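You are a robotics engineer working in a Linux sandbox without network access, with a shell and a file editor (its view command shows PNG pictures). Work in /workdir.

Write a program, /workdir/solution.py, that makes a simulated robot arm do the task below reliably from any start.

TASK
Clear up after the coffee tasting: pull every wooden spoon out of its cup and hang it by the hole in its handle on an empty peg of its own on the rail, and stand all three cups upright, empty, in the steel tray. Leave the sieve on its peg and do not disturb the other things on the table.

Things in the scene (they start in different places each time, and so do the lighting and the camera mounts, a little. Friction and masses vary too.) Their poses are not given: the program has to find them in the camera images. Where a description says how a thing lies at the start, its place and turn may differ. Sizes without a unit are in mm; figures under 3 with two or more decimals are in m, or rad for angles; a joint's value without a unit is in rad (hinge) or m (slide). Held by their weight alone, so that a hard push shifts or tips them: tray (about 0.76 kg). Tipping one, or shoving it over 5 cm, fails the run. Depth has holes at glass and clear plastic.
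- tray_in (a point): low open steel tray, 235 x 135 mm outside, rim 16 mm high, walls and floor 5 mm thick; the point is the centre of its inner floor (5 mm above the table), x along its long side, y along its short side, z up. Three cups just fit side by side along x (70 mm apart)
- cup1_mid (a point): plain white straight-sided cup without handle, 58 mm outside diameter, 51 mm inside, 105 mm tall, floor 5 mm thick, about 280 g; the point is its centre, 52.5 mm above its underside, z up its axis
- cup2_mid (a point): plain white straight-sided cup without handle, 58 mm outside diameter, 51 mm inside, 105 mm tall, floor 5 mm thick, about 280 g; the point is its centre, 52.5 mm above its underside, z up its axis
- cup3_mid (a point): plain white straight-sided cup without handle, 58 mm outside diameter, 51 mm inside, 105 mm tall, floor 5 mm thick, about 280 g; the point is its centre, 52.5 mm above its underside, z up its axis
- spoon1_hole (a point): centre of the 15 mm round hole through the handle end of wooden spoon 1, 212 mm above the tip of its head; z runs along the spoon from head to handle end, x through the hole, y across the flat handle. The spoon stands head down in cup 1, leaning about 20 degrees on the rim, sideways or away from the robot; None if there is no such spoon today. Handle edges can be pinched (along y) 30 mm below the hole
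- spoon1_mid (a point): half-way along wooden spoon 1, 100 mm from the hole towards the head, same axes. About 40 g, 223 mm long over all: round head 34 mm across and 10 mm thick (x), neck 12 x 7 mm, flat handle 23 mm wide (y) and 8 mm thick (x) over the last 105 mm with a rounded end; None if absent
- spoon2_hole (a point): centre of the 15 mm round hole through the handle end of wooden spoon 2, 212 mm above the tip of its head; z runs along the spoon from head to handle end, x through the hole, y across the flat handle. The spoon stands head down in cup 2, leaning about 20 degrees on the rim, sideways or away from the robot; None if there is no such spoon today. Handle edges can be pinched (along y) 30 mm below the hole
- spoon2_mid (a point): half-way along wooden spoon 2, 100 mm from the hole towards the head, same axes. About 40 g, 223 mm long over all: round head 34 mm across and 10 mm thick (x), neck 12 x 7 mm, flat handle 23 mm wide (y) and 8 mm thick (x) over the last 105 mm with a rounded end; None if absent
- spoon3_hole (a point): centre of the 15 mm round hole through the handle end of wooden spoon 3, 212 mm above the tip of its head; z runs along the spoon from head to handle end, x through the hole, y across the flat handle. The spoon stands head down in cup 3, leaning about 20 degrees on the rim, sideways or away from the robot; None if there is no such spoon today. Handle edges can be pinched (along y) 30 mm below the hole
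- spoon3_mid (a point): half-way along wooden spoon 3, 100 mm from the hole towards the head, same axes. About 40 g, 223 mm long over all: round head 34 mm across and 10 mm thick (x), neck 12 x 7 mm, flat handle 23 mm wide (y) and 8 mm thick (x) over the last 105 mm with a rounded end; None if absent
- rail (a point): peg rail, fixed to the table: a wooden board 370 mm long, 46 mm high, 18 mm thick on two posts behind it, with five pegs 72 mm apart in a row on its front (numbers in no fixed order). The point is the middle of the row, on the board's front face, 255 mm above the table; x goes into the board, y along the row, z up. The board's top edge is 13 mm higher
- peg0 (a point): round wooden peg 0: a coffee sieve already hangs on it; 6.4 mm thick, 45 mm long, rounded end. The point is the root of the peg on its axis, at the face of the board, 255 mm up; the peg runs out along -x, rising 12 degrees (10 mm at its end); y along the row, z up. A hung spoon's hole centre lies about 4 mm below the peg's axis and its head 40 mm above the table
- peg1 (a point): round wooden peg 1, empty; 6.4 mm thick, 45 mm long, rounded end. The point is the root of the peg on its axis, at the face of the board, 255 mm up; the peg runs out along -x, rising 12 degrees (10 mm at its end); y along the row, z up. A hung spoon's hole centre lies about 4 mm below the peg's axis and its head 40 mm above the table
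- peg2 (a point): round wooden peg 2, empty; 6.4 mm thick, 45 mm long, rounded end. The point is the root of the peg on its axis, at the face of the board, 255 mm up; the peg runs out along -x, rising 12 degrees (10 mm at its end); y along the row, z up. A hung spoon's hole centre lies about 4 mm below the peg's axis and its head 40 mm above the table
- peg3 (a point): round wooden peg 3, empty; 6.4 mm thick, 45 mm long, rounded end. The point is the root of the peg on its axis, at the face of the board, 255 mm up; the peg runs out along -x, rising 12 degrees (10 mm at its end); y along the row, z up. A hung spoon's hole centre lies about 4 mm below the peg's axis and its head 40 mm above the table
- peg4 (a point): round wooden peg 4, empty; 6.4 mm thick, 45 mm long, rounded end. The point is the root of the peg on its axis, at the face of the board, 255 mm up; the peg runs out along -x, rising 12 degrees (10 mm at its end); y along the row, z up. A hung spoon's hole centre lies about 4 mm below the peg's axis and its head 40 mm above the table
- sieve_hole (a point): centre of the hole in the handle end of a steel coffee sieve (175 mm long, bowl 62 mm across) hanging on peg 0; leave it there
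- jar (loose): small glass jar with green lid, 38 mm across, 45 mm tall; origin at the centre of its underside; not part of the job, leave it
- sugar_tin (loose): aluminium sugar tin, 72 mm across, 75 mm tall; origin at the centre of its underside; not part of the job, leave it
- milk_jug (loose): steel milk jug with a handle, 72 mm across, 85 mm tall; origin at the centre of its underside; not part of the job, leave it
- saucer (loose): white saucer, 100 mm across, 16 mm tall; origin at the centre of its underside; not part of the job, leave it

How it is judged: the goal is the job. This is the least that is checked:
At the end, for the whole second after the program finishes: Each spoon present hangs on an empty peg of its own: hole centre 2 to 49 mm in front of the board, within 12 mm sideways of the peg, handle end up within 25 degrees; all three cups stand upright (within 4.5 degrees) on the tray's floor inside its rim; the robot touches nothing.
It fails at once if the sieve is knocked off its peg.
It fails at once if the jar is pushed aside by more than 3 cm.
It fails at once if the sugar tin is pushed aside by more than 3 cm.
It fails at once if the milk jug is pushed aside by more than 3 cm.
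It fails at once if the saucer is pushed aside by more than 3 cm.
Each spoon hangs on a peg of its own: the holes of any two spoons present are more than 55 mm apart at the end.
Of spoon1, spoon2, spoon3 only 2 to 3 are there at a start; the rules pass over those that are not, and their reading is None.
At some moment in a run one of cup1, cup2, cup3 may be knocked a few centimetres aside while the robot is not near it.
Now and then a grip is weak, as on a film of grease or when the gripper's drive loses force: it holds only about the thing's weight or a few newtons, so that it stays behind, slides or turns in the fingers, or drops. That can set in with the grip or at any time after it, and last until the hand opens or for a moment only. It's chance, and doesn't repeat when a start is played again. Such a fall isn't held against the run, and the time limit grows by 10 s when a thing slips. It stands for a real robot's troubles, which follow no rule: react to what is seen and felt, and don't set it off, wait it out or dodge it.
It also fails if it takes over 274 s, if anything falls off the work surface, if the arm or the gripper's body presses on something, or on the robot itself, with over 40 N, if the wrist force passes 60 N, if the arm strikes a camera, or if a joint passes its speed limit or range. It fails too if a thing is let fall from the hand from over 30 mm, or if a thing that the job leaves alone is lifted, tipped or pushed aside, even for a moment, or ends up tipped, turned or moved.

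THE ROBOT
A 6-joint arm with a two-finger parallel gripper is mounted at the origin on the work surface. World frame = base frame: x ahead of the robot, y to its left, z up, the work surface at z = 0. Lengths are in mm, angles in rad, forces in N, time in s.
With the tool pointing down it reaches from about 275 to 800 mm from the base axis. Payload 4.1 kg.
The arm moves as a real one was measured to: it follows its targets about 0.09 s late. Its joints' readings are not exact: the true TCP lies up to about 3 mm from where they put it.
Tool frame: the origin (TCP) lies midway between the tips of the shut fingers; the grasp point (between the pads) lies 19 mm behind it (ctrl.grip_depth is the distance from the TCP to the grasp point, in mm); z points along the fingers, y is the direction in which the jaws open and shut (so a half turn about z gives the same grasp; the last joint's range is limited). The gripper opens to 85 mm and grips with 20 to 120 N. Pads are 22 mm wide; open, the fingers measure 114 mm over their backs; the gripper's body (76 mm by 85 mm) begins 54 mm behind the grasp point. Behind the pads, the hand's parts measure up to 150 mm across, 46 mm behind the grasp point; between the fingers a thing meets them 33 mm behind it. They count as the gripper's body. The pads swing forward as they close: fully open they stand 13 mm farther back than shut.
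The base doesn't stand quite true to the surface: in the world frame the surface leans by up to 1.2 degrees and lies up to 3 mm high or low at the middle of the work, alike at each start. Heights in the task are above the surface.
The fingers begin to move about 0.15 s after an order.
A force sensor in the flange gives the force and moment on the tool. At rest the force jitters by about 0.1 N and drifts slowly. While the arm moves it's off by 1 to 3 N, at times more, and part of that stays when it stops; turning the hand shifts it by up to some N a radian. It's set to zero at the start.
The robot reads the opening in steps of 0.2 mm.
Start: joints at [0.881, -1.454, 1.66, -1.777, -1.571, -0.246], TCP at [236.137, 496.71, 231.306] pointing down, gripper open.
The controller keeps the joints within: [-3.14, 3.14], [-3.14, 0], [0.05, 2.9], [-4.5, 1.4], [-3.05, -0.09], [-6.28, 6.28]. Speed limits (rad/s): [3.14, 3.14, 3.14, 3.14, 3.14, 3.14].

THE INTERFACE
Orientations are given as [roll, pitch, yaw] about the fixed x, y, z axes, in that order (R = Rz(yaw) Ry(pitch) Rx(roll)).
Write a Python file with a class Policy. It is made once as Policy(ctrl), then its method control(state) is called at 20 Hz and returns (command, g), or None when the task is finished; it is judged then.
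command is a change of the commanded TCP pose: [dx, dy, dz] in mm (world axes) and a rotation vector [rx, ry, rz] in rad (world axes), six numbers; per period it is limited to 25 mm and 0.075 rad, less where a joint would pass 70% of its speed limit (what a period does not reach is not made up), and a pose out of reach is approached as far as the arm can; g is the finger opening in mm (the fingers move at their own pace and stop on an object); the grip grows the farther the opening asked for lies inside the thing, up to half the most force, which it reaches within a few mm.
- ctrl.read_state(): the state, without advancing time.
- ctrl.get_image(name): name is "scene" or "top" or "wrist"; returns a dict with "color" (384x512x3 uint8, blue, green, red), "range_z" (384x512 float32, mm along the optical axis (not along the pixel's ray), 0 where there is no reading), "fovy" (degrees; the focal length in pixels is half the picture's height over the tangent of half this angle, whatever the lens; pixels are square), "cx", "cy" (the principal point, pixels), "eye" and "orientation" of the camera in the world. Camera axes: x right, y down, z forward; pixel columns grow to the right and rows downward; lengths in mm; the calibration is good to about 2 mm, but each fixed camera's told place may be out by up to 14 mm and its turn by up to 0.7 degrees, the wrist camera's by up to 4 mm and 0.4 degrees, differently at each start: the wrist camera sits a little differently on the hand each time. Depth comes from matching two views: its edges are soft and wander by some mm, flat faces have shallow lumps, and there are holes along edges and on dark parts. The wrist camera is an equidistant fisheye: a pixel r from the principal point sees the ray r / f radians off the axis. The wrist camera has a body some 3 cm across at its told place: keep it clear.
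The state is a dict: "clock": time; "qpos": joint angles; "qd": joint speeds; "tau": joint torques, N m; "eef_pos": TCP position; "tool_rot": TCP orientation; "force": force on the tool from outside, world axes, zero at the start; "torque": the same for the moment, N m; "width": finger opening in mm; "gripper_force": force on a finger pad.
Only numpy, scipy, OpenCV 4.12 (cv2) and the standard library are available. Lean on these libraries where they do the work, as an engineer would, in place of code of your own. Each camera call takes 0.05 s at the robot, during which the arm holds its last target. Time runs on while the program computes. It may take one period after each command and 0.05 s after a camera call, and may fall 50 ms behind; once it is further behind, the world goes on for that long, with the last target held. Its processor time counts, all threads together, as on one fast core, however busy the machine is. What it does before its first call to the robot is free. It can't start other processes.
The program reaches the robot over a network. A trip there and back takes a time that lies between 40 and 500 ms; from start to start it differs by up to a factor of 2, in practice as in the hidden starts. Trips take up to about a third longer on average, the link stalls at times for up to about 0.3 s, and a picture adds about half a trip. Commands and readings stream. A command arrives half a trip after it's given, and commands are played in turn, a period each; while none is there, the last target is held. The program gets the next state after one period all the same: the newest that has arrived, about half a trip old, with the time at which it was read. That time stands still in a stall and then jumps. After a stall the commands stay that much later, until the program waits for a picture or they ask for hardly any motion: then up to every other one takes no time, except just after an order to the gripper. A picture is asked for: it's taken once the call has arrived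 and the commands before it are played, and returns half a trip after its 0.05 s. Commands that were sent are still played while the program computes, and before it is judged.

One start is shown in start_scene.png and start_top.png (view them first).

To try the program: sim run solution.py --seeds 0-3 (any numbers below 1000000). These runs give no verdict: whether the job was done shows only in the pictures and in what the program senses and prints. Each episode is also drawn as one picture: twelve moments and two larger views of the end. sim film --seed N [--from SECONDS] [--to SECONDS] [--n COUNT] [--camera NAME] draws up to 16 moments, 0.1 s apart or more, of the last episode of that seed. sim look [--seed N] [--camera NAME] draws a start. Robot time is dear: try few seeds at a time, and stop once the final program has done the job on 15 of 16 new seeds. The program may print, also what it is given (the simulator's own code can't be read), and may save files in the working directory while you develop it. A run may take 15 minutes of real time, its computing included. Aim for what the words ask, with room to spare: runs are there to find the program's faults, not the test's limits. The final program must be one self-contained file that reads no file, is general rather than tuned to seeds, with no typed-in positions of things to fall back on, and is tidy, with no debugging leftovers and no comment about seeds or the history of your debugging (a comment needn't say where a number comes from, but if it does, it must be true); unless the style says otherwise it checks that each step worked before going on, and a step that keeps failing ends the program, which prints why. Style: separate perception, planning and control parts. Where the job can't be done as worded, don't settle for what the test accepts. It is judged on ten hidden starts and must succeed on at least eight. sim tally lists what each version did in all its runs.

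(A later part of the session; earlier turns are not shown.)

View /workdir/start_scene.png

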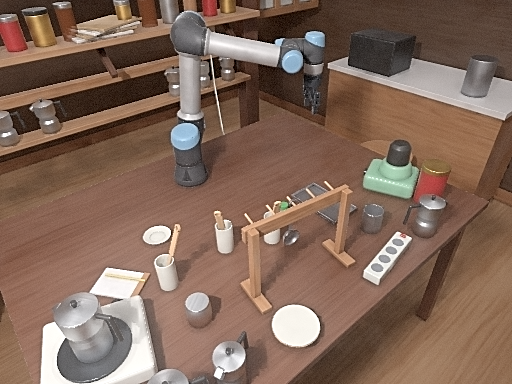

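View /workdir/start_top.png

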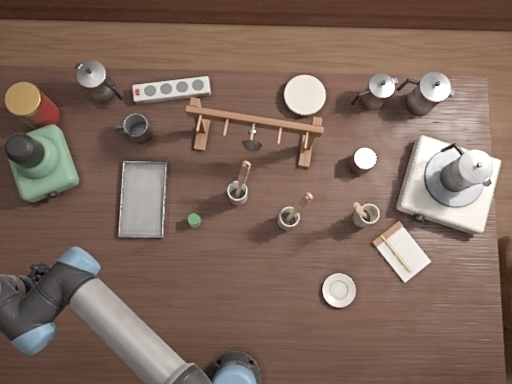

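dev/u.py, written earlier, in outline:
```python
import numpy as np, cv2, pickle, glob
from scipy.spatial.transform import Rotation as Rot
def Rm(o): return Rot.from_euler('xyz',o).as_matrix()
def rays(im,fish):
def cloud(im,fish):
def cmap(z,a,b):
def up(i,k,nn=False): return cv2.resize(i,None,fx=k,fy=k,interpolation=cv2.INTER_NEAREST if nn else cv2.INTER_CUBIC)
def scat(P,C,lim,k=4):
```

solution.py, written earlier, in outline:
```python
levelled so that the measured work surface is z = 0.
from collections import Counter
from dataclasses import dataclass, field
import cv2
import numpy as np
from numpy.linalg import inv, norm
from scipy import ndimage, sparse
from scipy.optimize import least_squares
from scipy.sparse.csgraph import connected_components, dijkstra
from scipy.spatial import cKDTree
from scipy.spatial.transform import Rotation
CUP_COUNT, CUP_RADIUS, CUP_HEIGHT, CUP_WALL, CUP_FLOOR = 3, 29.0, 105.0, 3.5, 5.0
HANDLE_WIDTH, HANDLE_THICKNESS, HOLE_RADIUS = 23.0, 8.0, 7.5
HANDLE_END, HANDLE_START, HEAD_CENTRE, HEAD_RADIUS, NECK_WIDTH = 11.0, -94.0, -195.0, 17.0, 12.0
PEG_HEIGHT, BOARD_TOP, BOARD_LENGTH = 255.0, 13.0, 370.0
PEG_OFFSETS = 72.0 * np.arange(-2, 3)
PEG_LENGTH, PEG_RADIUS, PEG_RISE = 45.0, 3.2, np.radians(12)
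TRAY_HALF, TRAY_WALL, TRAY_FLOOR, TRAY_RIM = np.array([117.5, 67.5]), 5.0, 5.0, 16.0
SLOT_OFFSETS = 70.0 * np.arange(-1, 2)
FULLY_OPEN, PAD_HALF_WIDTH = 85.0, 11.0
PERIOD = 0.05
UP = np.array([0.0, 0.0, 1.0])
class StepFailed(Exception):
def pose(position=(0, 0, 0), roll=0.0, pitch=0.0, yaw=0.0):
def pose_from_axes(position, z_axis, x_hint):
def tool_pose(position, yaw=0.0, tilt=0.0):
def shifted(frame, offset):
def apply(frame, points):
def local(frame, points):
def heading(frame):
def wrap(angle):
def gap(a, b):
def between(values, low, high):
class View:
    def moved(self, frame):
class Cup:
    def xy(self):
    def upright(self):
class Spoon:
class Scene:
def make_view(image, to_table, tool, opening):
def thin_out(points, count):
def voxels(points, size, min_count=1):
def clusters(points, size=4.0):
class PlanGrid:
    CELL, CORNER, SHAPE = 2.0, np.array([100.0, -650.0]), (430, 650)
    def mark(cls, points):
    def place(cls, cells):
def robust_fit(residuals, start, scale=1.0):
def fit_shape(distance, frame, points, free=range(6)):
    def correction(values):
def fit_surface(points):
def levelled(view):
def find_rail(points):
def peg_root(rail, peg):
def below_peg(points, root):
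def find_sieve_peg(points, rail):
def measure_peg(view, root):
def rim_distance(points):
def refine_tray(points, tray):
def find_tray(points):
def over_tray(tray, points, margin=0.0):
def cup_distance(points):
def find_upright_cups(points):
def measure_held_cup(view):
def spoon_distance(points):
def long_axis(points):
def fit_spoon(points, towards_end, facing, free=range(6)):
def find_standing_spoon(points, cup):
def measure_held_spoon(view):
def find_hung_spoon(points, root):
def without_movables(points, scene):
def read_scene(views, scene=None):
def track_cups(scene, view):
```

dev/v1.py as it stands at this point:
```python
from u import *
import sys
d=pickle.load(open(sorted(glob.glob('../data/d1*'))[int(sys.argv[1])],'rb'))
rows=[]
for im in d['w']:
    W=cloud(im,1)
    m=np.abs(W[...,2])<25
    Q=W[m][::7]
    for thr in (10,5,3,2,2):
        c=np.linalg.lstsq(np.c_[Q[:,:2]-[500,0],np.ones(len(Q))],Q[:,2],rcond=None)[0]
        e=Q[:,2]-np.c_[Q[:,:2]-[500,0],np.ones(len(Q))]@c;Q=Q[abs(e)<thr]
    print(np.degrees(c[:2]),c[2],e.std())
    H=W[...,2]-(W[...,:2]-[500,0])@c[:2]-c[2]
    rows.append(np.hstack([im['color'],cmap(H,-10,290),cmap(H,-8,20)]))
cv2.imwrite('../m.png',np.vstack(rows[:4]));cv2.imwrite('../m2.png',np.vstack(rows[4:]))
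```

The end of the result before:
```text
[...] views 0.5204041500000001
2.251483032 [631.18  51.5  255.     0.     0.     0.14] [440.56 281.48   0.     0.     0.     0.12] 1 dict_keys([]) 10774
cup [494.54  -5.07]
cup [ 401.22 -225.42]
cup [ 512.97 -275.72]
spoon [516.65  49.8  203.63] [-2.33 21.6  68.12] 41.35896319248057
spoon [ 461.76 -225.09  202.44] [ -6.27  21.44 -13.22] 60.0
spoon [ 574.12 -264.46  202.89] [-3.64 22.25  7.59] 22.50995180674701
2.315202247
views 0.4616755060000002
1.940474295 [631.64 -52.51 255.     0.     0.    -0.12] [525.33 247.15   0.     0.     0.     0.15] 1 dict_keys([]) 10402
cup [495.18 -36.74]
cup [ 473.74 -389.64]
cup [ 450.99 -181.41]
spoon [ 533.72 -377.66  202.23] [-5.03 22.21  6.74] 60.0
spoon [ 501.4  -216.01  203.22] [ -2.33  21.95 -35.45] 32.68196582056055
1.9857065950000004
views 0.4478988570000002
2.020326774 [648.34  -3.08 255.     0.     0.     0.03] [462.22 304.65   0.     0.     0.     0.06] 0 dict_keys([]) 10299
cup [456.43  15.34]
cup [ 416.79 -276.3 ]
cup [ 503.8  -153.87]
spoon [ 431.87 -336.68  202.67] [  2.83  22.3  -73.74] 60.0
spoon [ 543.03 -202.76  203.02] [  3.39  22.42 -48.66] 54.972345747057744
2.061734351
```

```bash
cd /workdir; cat > dev/hooks.py <<'E'

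# ---------------- development hooks
import pickle, os, time, traceback
np.set_printoptions(precision=1, suppress=True, linewidth=200)
_D = '/workdir/data/r%d' % (time.time() * 1000 % 1e9)
os.makedirs(_D); print('rec', _D)
_n = [0]; _log = []; _A = [None]
def _look(self):
    im = self.ctrl.get_image('wrist')
    pickle.dump((im, self.to_table, self.pose, self.state['width'], self.state['clock']), open('%s/%03d.pkl' % (_D, _n[0]), 'wb'))
    _n[0] += 1
    pickle.dump(_log, open(_D + '/log', 'wb')) if _n[0] % 6 == 0 else None
    return make_view(im, self.to_table, self.pose, self.state['width'])
Arm.look = _look
def _row(T):
    if T is None: return None
    r = to_row(T); r[3:] = np.degrees(r[3:]); return r
def _trace(name, fmt):
    f = globals()[name]
    def g(*a, **k):
        r = f(*a, **k)
        if VERBOSE: print('      [%.1f #%d] %s' % (_A[0].state['clock'], _n[0] - 1, name), fmt(r, *a))
        return r
    globals()[name] = g
VERBOSE = int(os.environ.get('V', 1))
_trace('measure_held_spoon', lambda r, *a: _row(r))
_trace('measure_held_cup', lambda r, v: (_row(r), None if r is None else round(float((v.tool @ r)[2, 3]), 1)))
_trace('measure_peg', lambda r, v, root: local(root, r[:3, 3]))
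_trace('plan_carry', lambda r, *a: [p[:3, 3].round().tolist() for p in r])
_trace('choose_peg', lambda r, *a: r)
_f = Arm.follow
def _follow(self, rows, *a, **k):
    r = yield from _f(self, rows, *a, **k)
    if not r and VERBOSE: print('      [%.1f] contact' % self.state['clock'], a, k, 'short by', (rows[-1] - self.row)[:3])
    return r
Arm.follow = _follow
_c = Policy.control
def _control(self, st):
    _A[0] = self.arm
    try: r = _c(self, st)
    except Exception:
        traceback.print_exc(); print(traceback.format_exc()); r = None
    _log.append((st['clock'], *st['eef_pos'], *st['force'], st['width'], st['gripper_force'], self.arm.opening, *st['torque']))
    if r is None: pickle.dump(_log, open(_D + '/log', 'wb'))
    return r
Policy.control = _control
E
cat > dev/run.sh <<'E'
#!/bin/bash
cd /workdir; cat solution.py dev/hooks.py $2 > dbg.py; sim run dbg.py --seeds $1
E
chmod +x dev/run.sh; time dev/run.sh 1
```

```text
seed 1: ran (107.35 s, 0.73 s of it while the program computed)
  peaks (forces smoothed over 0.04 s; joint_speed as a share of its limit): {'wrist_N': 14.28, 'joint_speed': 0.55}
  printed:
    rec /workdir/data/r218121562
       7.4 s  survey: 3 cups (0 in the tray), 3 spoons to hang, 0 hung
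          [13.2 #5] measure_held_spoon [ 25.6   0.4 -27.7 180.  -57.6   0. ]
          [13.2 #5] choose_peg 3
          [16.6 #6] measure_held_spoon [ 25.5   0.5 -27.7 180.  -57.6   0. ]
          [16.6 #6] measure_peg [ 0.5 -0.2 -0.9]
          [18.4 #7] measure_held_spoon [ 25.2   0.5 -27.9 180.  -57.3   0. ]
      20.7 s  spoon hung, 10 mm in front of the board
          [26.1 #10] measure_held_spoon [ 23.2   0.3 -26.3 180.  -55.    0. ]
          [26.1 #10] choose_peg 4
          [28.0 #11] measure_held_spoon [ 23.2   0.4 -26.3 180.  -55.    0. ]
          [28.0 #11] measure_peg [ 0.8 -0.1 -0.6]
          [29.9 #12] measure_held_spoon [ 22.7   1.  -33.8   0.  -50.2 180. ]
          [31.1] contact (5,) {} short by [ 0.   0.  -4.9]
      32.7 s  spoon hung, 8 mm in front of the board
          [38.5 #15] measure_held_spoon [ 25.2   0.3 -27.8 180.  -57.3   0. ]
          [38.5 #15] choose_peg 0
          [40.2 #16] measure_held_spoon [ 25.    0.3 -27.5 180.  -57.4   0. ]
          [40.2 #16] measure_peg [ 0.  -0.6 -1. ]
          [42.1 #17] measure_held_spoon [ 24.9   0.  -27.9 180.  -57.1   0. ]
      44.4 s  spoon hung, 10 mm in front of the board
          [55.8 #21] measure_held_cup (array([ -1.4,  -0.6,  65.5, 180. ,   0.2,   0. ]), 25.5)
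          [55.8 #21] plan_carry [[392.0, 60.0, 91.0], [352.0, 100.0, 91.0], [352.0, 170.0, 91.0], [362.0, 190.0, 91.0], [462.0, 290.0, 91.0], [512.0, 289.0, 91.0]]
          [59.7 #22] measure_held_cup (array([ -1.3,  -0.5,  65.6, 180. ,   0.3,   0. ]), 25.4)
          [62.2] contact (2.5,) {} short by [ 0.   0.  -2.6]
      64.2 s  cup placed, 1.0 mm from the middle of its place
          [69.7 #25] measure_held_cup (array([ -1.4,  -0.7,  65.9, 180. ,   0.2,   0. ]), 25.1)
          [69.7 #25] plan_carry [[352.0, -178.0, 91.0], [352.0, 172.0, 91.0], [422.0, 252.0, 91.0], [422.0, 282.0, 91.0], [446.0, 282.0, 91.0]]
          [75.4 #26] measure_held_cup (array([ -1.5,  -0.5,  66.2, 180. ,   0.1,   0. ]), 24.8)
          [79.1] contact (2.5,) {} short by [ 0.   0.  -2.6]
      81.1 s  cup placed, 1.1 mm from the middle of its place
          [87.9 #29] measure_held_cup (array([ -1.5,  -0.8,  66.1, 180. ,   0.3,   0. ]), 24.9)
          [87.9 #29] plan_carry [[345.0, -107.0, 91.0], [345.0, 163.0, 91.0], [355.0, 173.0, 91.0], [355.0, 273.0, 91.0], [375.0, 274.0, 91.0]]
          [93.5 #30] measure_held_cup (array([ -1.2,  -0.5,  65.9, 180. ,   0.5,   0. ]), 25.1)
          [96.8] contact (2.5,) {} short by [ 0.   0.  -2.6]
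      98.8 s  cup placed, 1.0 mm from the middle of its place
     105.8 s  survey: 3 cups (3 in the tray), 0 spoons to hang, 3 hung
     105.8 s  done: the spoons hang on the rail and the cups stand in the tray
seed 1 drawn, picture: /workdir/pics/film_6_1.png
1 run

real	3m34.679s
user	0m0.045s
sys	0m0.014s
```

View /workdir/pics/film_6_1.png

```bash
cd /workdir/dev; cat > r.py <<'E'
import sys; sys.path.insert(0,'..')
from u import *
import solution as S
np.set_printoptions(precision=2,suppress=True,linewidth=200)
def load(d,n):
    im,tt,T,w,t=pickle.load(open('../data/%s/%03d.pkl'%(d,n),'rb'))
    return im,tt,S.make_view(im,tt,T,w),t
def proj(im,tt,P):
    p=S.local(tt@S.pose(im['eye'],*im['orientation']),P);f=192/np.tan(np.radians(im['fovy'])/2)
    r=np.hypot(p[:,0],p[:,1]);a=np.arctan2(r,p[:,2])
    return np.c_[im['cx']+f*a*p[:,0]/r,im['cy']+f*a*p[:,1]/r]
def draw(img,uv,k,c):
    for p in uv: cv2.circle(img,(int((p[0]+.5)*k),int((p[1]+.5)*k)),1,c,-1)
def outline():
    a=np.linspace(0,2*np.pi,30);z=np.linspace(-94,0,25);b=np.linspace(0,np.pi,15)
    return np.vstack([np.c_[a*0-4,7.5*np.cos(a),7.5*np.sin(a)],np.c_[z*0-4,z*0+11.5,z],np.c_[z*0-4,z*0-11.5,z],np.c_[b*0-4,11.5*np.cos(b),11.5*np.sin(b)],np.c_[b*0+4,11.5*np.cos(b),11.5*np.sin(b)]])
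if __name__=='__main__':
    o=[]
    for n in sys.argv[2:]:
        im,tt,v,t=load(sys.argv[1],int(n));c=im['color'].copy();cv2.putText(c,'%s %.1f'%(n,t),(5,20),0,.6,(255,0,0),2);o.append(c)
    cv2.imwrite('../m.png',tile(o,3))
E
cat > v3.py <<'E'
from r import *
d=sys.argv[1];o=[]
for n in sys.argv[2:]:
    im,tt,v,t=load(d,int(n));k=3
    h=S.measure_held_spoon(v);c=up(im['color'],k);z=up(cmap(np.where(im['range_z']>0,im['range_z'],np.nan),90,200),k,1)
    if h is not None:
      print(n,S.to_row(h))
      for i in (c,z): draw(i,proj(im,tt,S.apply(v.tool@h,outline())),k,(255,0,0))
    o+=[c[60*k:360*k,230*k:400*k],z[60*k:360*k,230*k:400*k]]
cv2.imwrite('../m2.png',tile(o[::2]+o[1::2],len(o)//2))
E
python3 r.py r218121562 4 5 6 7 8 11 12 13 20 21 22 23; python3 v3.py r218121562 6 11 12
```

View /workdir/m.png

View /workdir/m2.png

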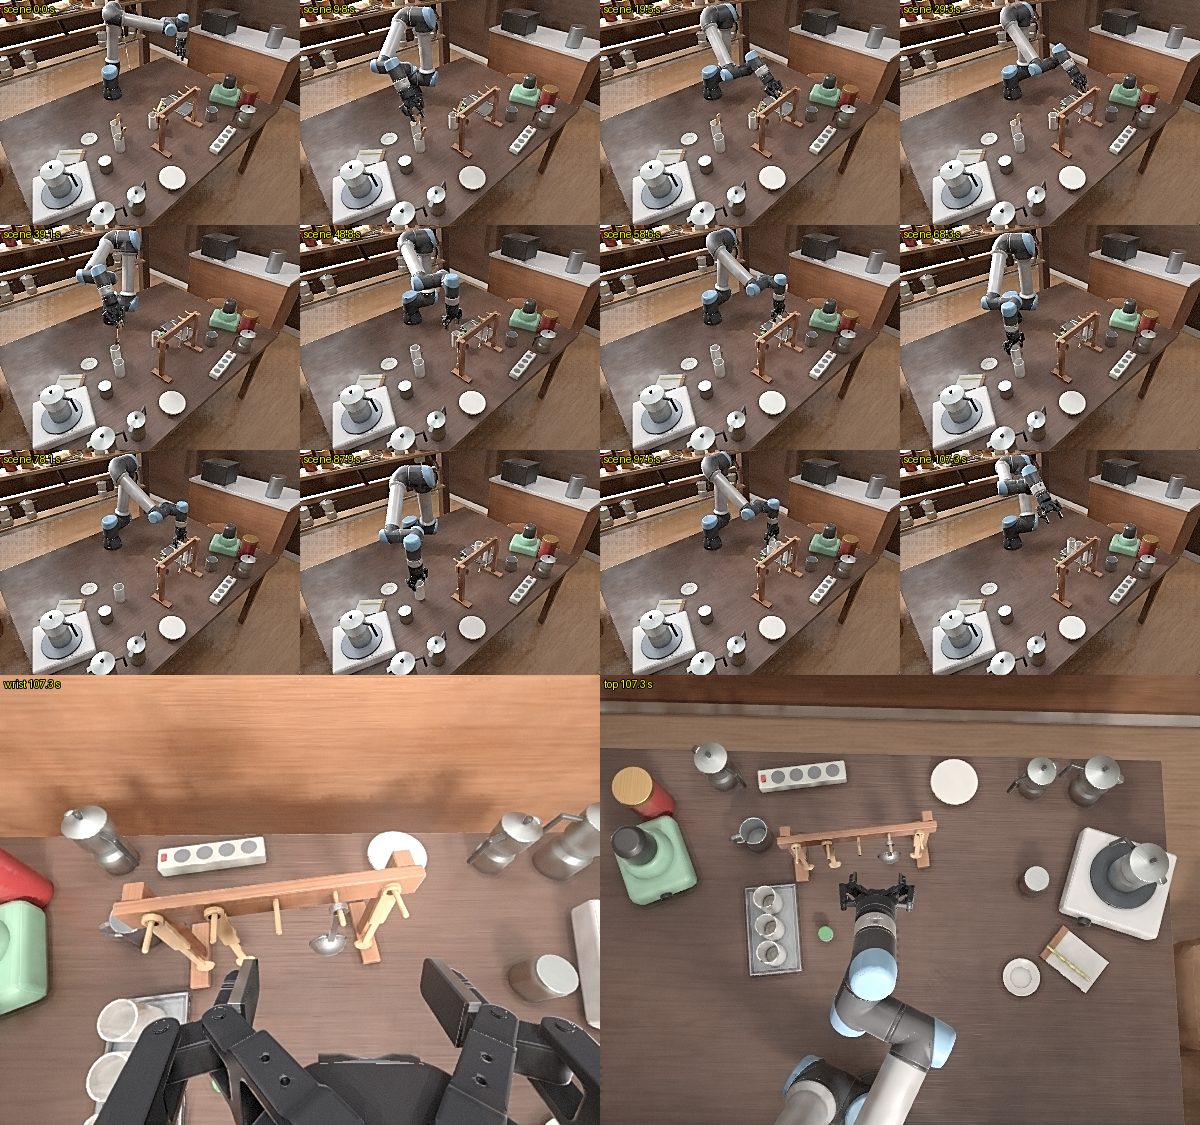

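```text
6 [ 25.49   0.54 -27.68   3.14  -1.     0.  ]
11 [ 23.16   0.45 -26.25   3.14  -0.96   0.  ]
12 [ 22.65   0.99 -33.8    0.    -0.88   3.14]
```

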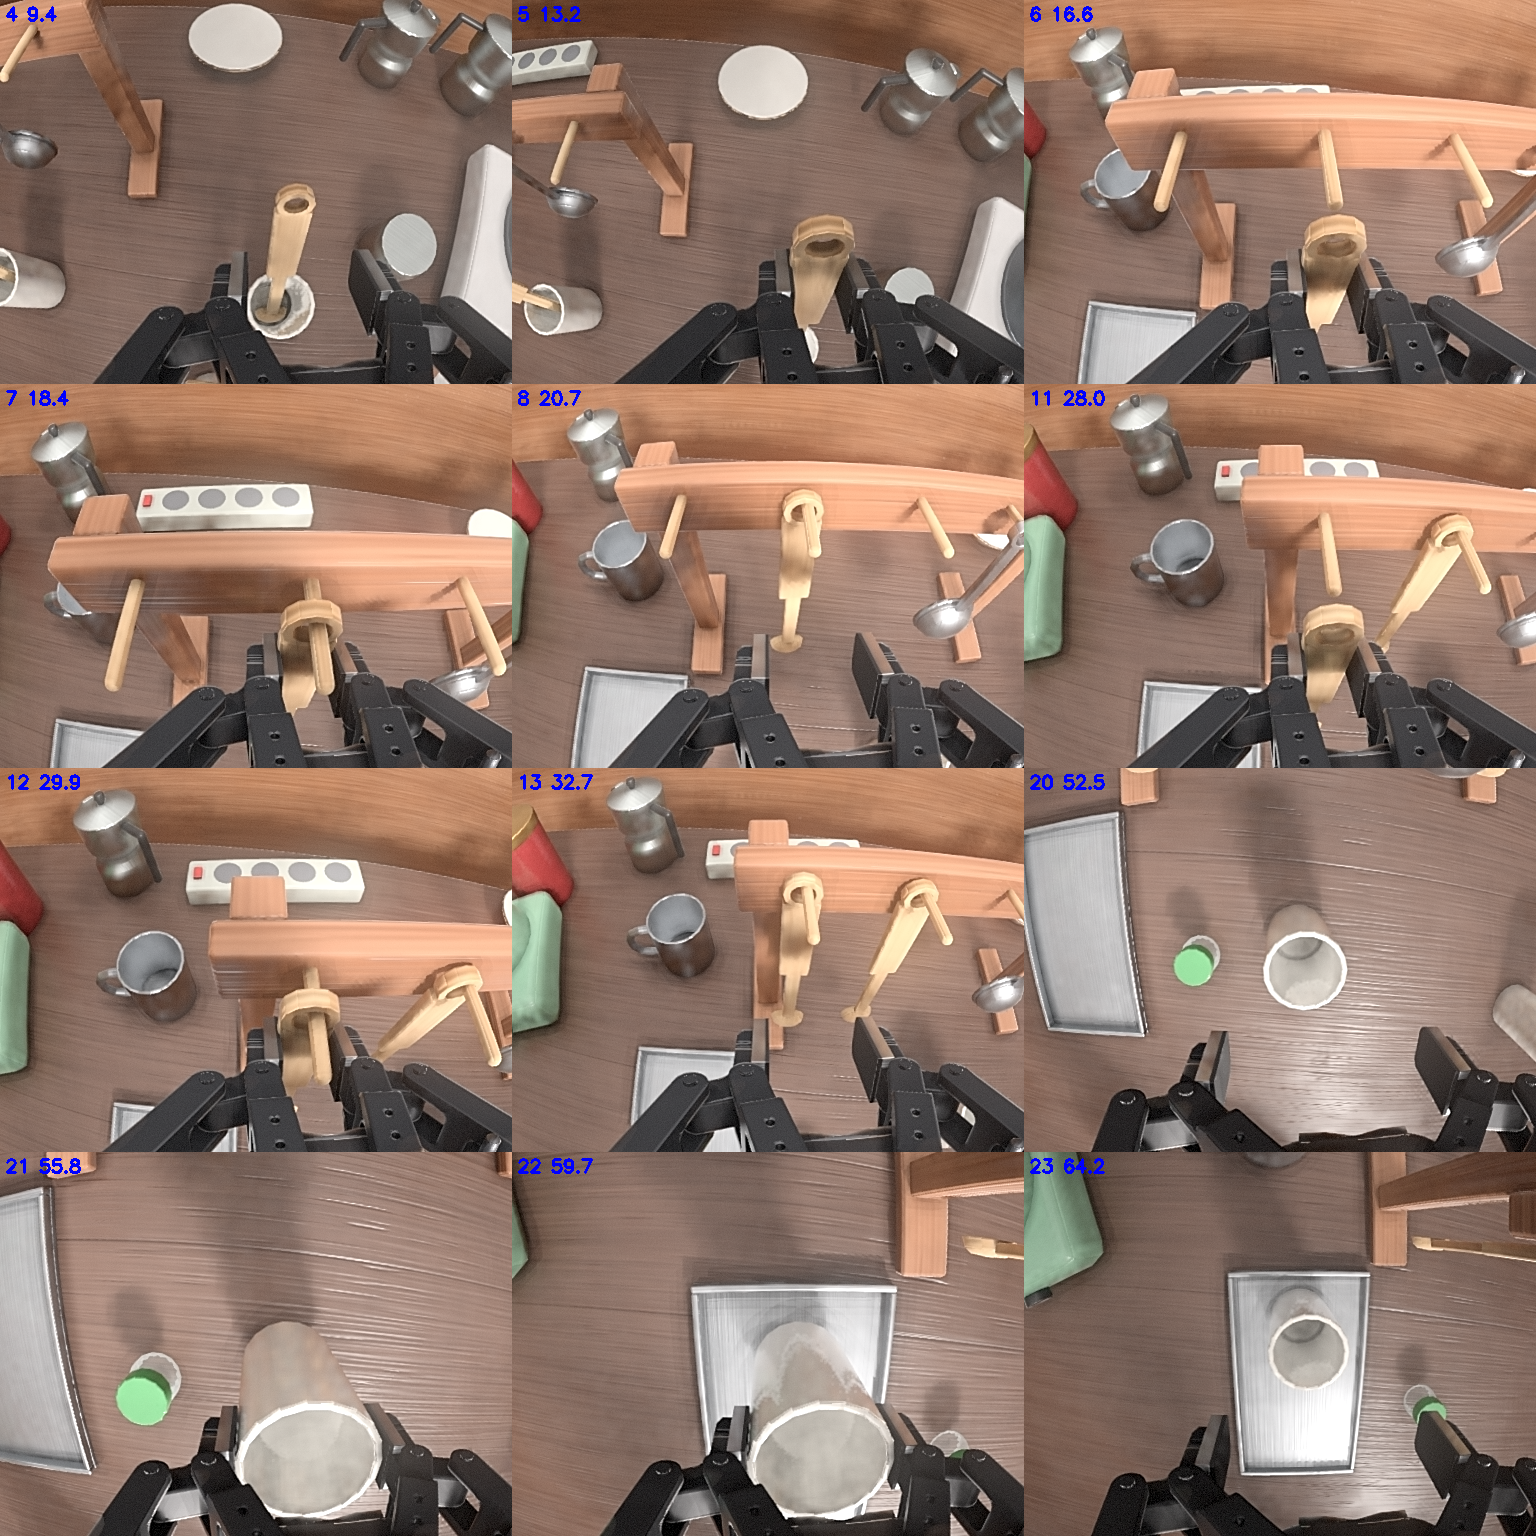

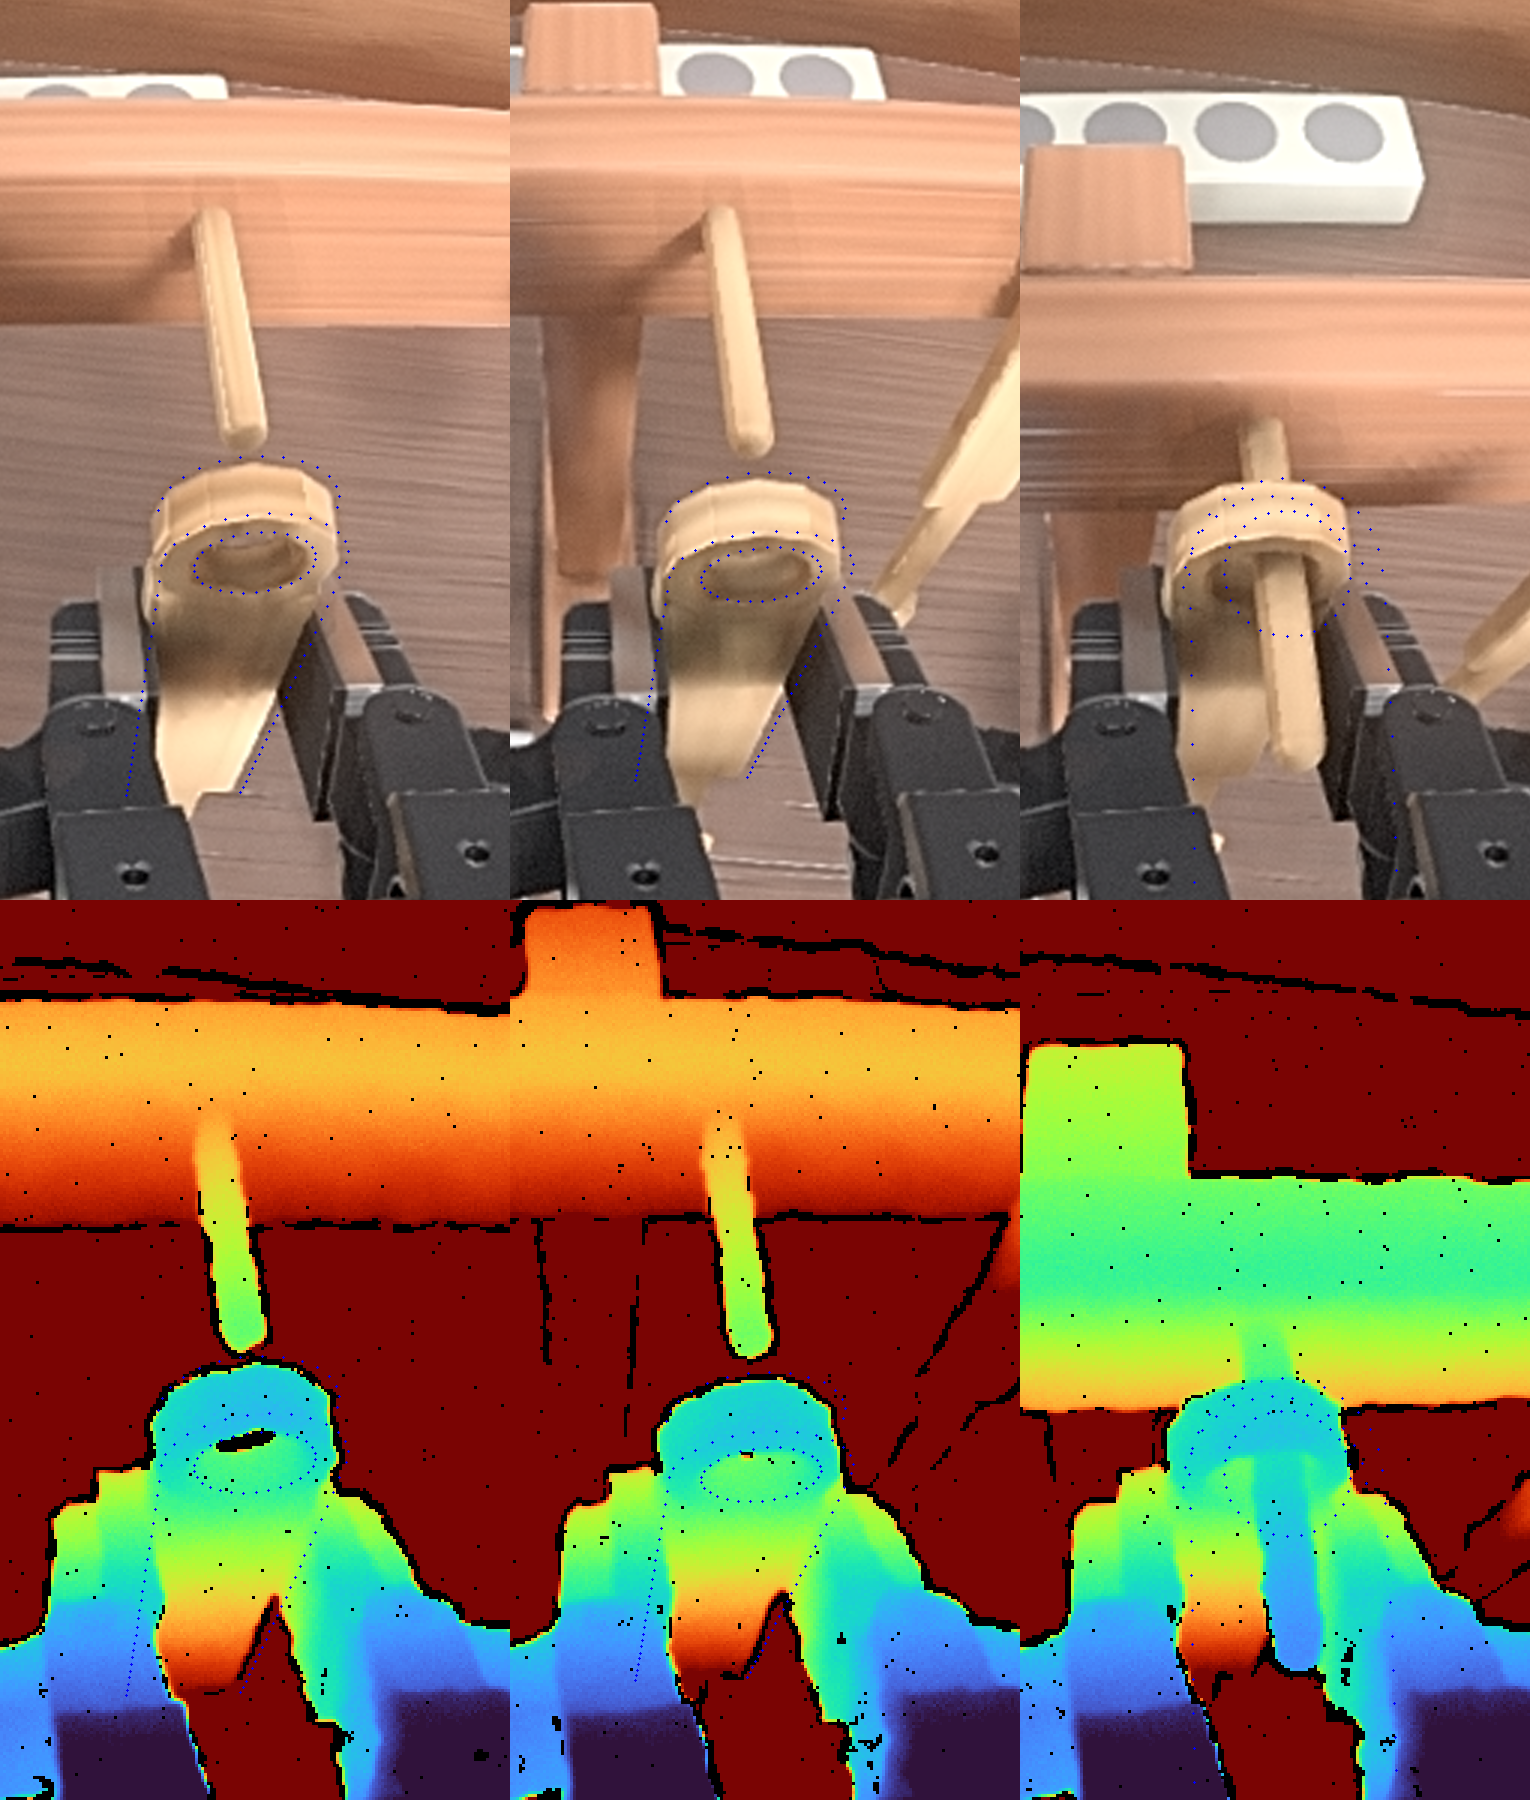

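```bash
cd /workdir/dev; cat > pl.py <<'E'
from u import *
import sys
L=np.array(pickle.load(open('../data/%s/log'%sys.argv[1],'rb')));a,b=float(sys.argv[2]),float(sys.argv[3])
L=L[(L[:,0]>=a)&(L[:,0]<=b)];W=1500
def panel(cols,lo,hi,step,h=260):
    im=np.full((h,W,3),255,np.uint8)
    for t in range(int(a)+1,int(b)+1):
        x=int((t-a)/(b-a)*W);im[:,x]=225
        if (b-a)<30 or t%5==0: cv2.putText(im,str(t),(x,h-3),0,.4,(0,0,0))
    for y in np.arange(lo,hi,step):
        r=int((hi-y)/(hi-lo)*(h-1));im[r]=225;cv2.putText(im,'%g'%round(y,2),(0,r),0,.4,(0,0,0))
    for c,col in zip(cols,[(0,0,255),(0,160,0),(255,0,0)]):
        cv2.polylines(im,[np.c_[(L[:,0]-a)/(b-a)*W,(hi-L[:,c])/(hi-lo)*(h-1)].astype(np.int32)],False,col)
    return im
cv2.imwrite('../m.png',np.vstack([panel([1,2,3],-400,700,100),panel([4,5,6],-12,14,2,400),panel([7,8,9],0,90,10)]))
E
python3 pl.py r218121562 8 68
```

View /workdir/m.png

```text
Traceback (most recent call last):
  File "/workdir/dev/pl.py", line 15, in <module>
    cv2.imwrite('../m.png',np.vstack([panel([1,2,3],-400,700,100),panel([4,5,6],-12,14,2,400),panel([7,8,9],0,90,10)]))
                                      ~~~~~^^^^^^^^^^^^^^^^^^^^^^
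  File "/workdir/dev/pl.py", line 8, in panel
    x=int((t-a)/(b-a)*W);im[:,x]=225
                         ~~^^^^^
IndexError: index 1500 is out of bounds for axis 1 with size 1500
```

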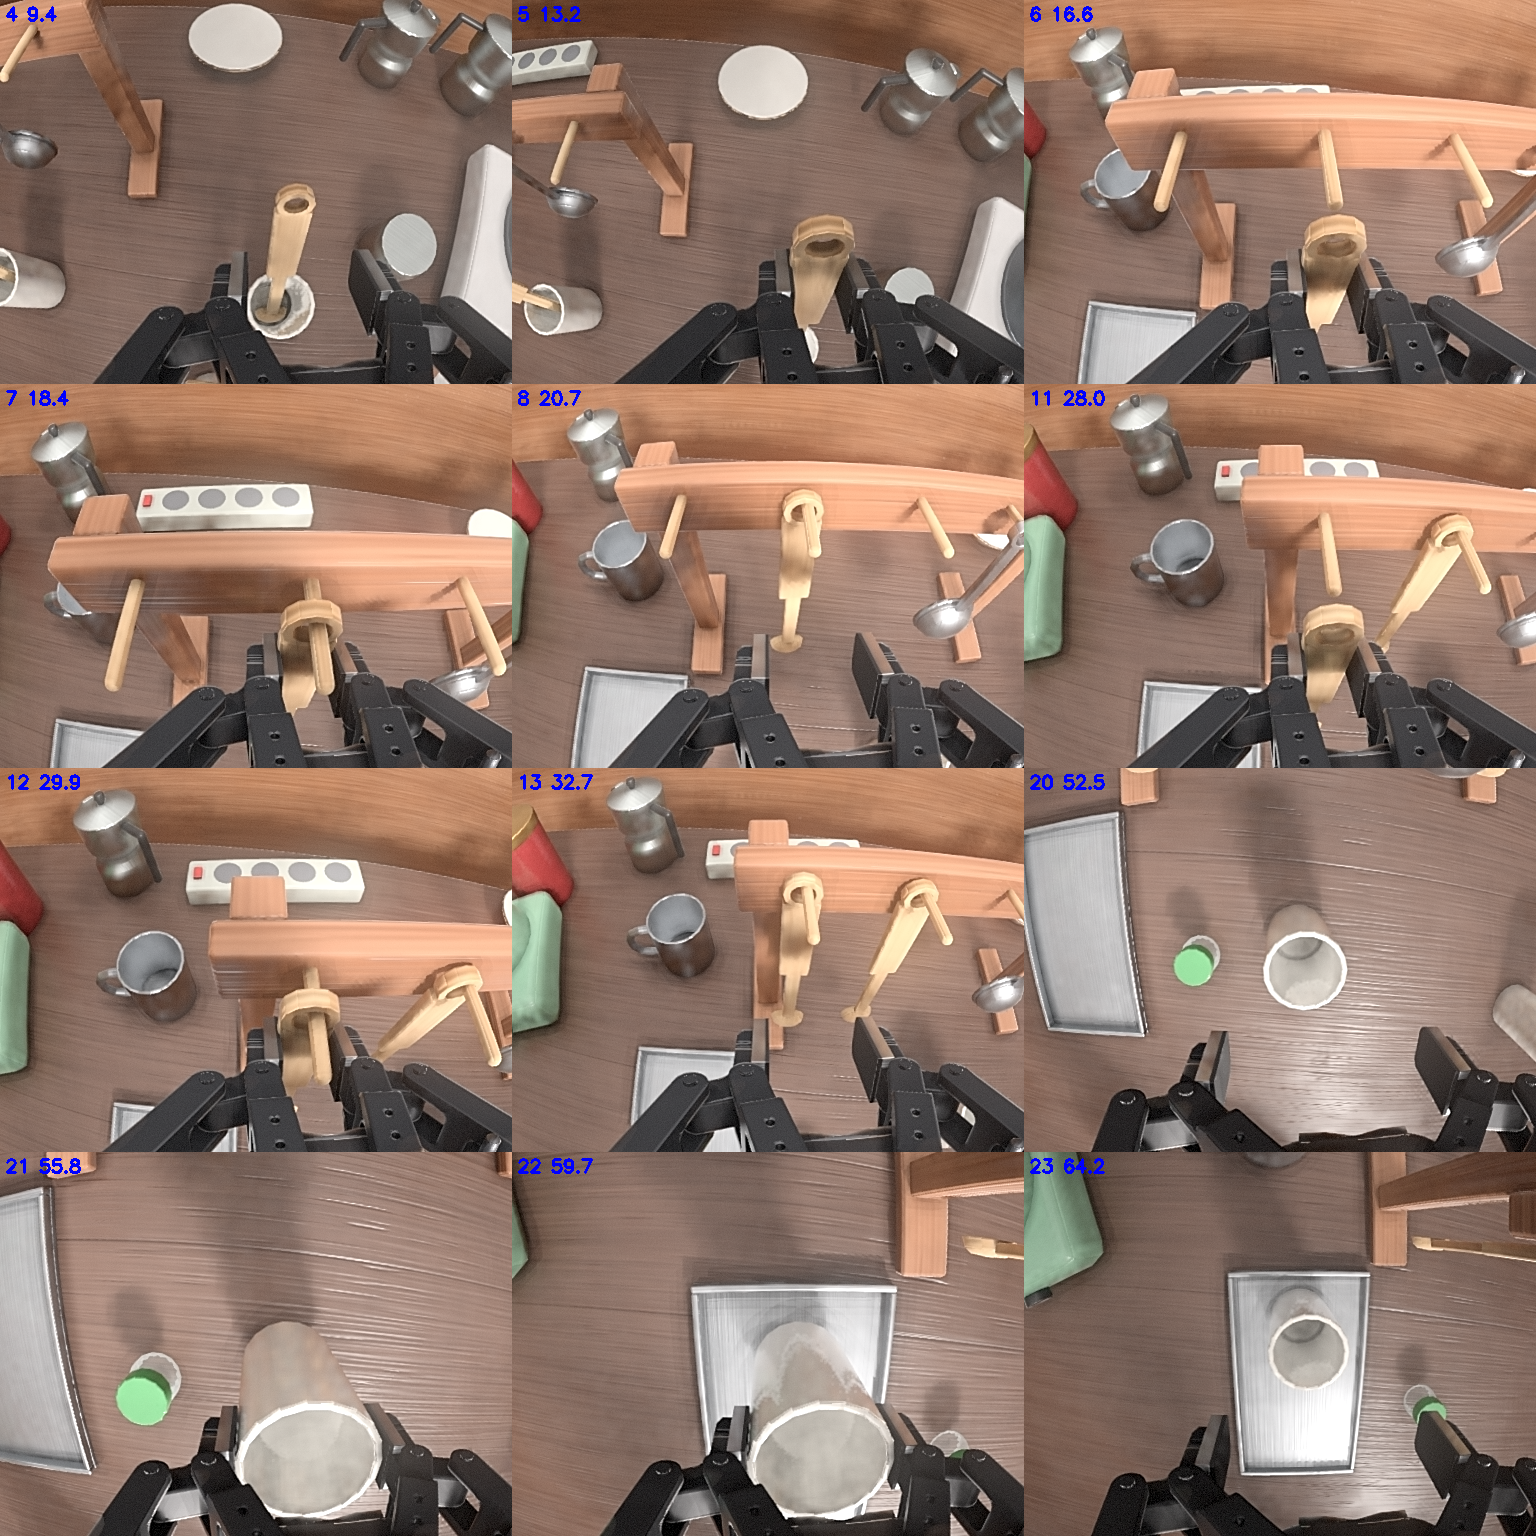

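```bash
cd /workdir/dev; sed -i 's/x=int((t-a)\/(b-a)\*W)/x=int((t-a)\/(b-a)*(W-1))/' pl.py; python3 pl.py r218121562 8 68
```

View /workdir/m.png

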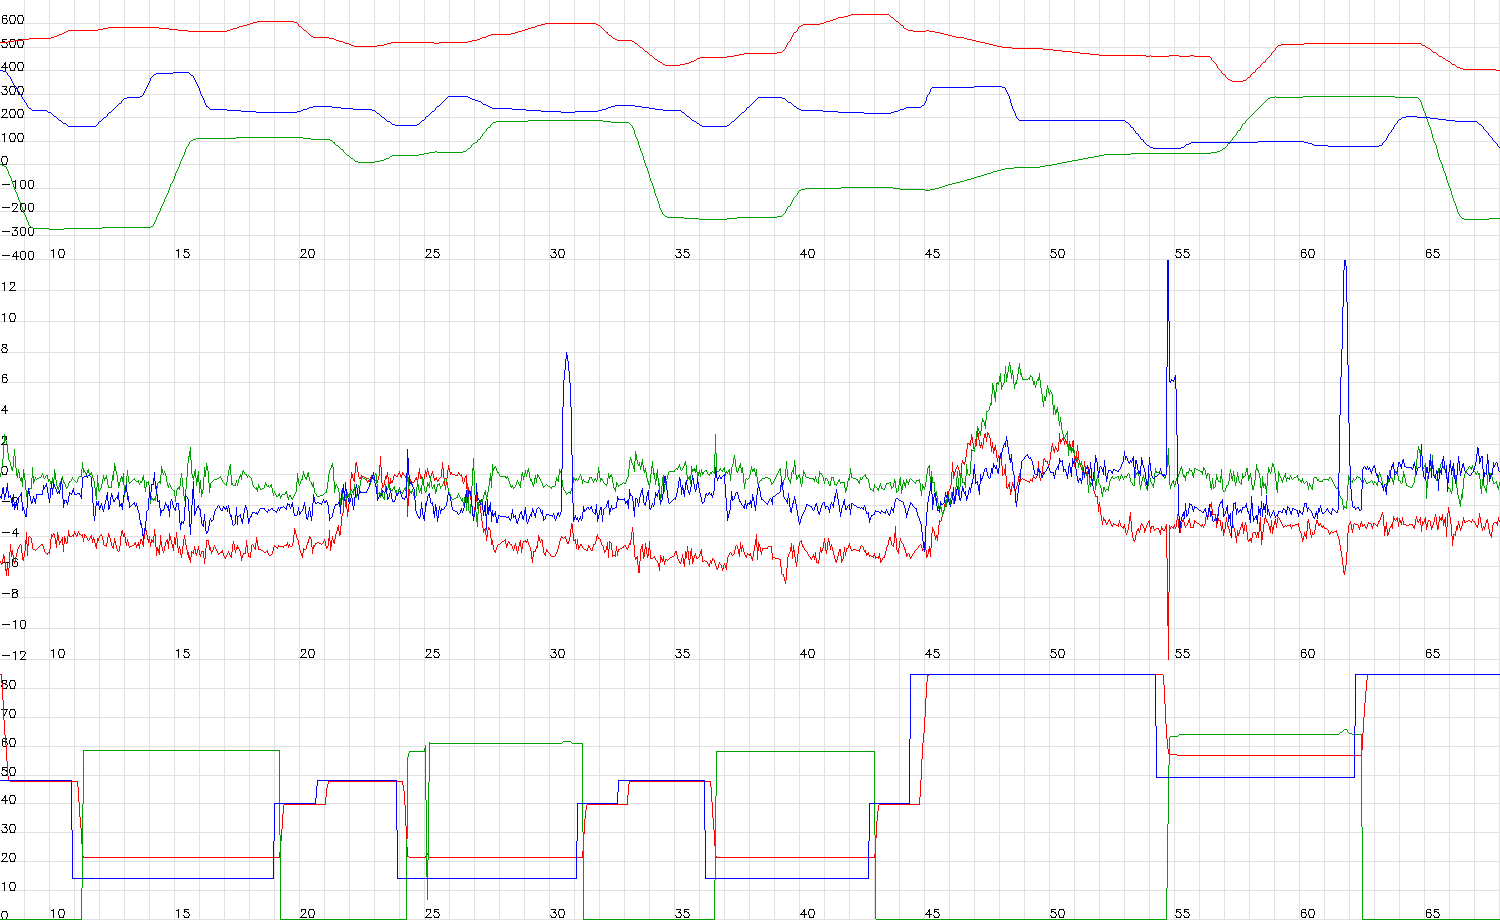

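```bash
cd /workdir/dev; cat > v4.py <<'E'
from r import *
o=[]
for f in sorted(glob.glob('../data/d1*')):
    d=pickle.load(open(f,'rb'))
    for i in (0,2,3):
        im=d['w'][i];st=im['st'];T=S.pose(st['eef_pos'],*st['tool_rot'])
        v=S.make_view(im,np.eye(4),T,500)
        p=S.local(T,v.points);x,y,z=p.T
        face=(abs(x)<6)&S.between(z,-42,-22)&S.between(y,35,49)
        side=S.between(x,4,18)&S.between(z,-42,-22)&S.between(abs(y),45,52)
        a=(abs(x)<15)&S.between(abs(y),36,60)&S.between(z,-30,5)
        print(f[-9:],face.sum(),np.median(y[face]).round(2),y[face].std().round(2),side.sum(),np.median(x[side&(y>0)]).round(2),np.median(x[side&(y<0)]).round(2),np.percentile(z[a&(y>0)],99).round(2),np.percentile(z[a&(y<0)],99).round(2))
    m=(abs(x)<30)&S.between(z,-45,5)
    o+=[scat(p[m][:,[1,0]],np.full((m.sum(),3),255),(-70,70,-25,25),5),scat(p[m][:,[1,2]],np.full((m.sum(),3),255),(-70,70,-50,0),5)]
cv2.imwrite('../m.png',tile(o,2))
E
python3 v4.py
```

View /workdir/m.png

```text
15813.pkl 581 41.8 0.29 547 9.85 9.77 -17.01 -16.63
15813.pkl 559 41.81 0.25 551 9.84 9.79 -16.83 -17.54
15813.pkl 559 41.85 0.26 545 9.66 9.8 -15.91 -16.77
15909.pkl 570 45.22 0.23 805 7.86 4.66 -15.77 -16.73
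15909.pkl 571 45.12 0.29 769 7.93 4.55 -15.2 -17.91
15909.pkl 432 45.27 0.24 757 8.0 4.53 -14.64 -16.8
16219.pkl 398 45.11 0.25 749 11.46 7.81 -14.93 -19.28
16219.pkl 483 44.99 0.35 848 11.27 7.75 -15.06 -18.92
16219.pkl 497 45.1 0.27 679 11.54 7.98 -16.52 -18.16
```

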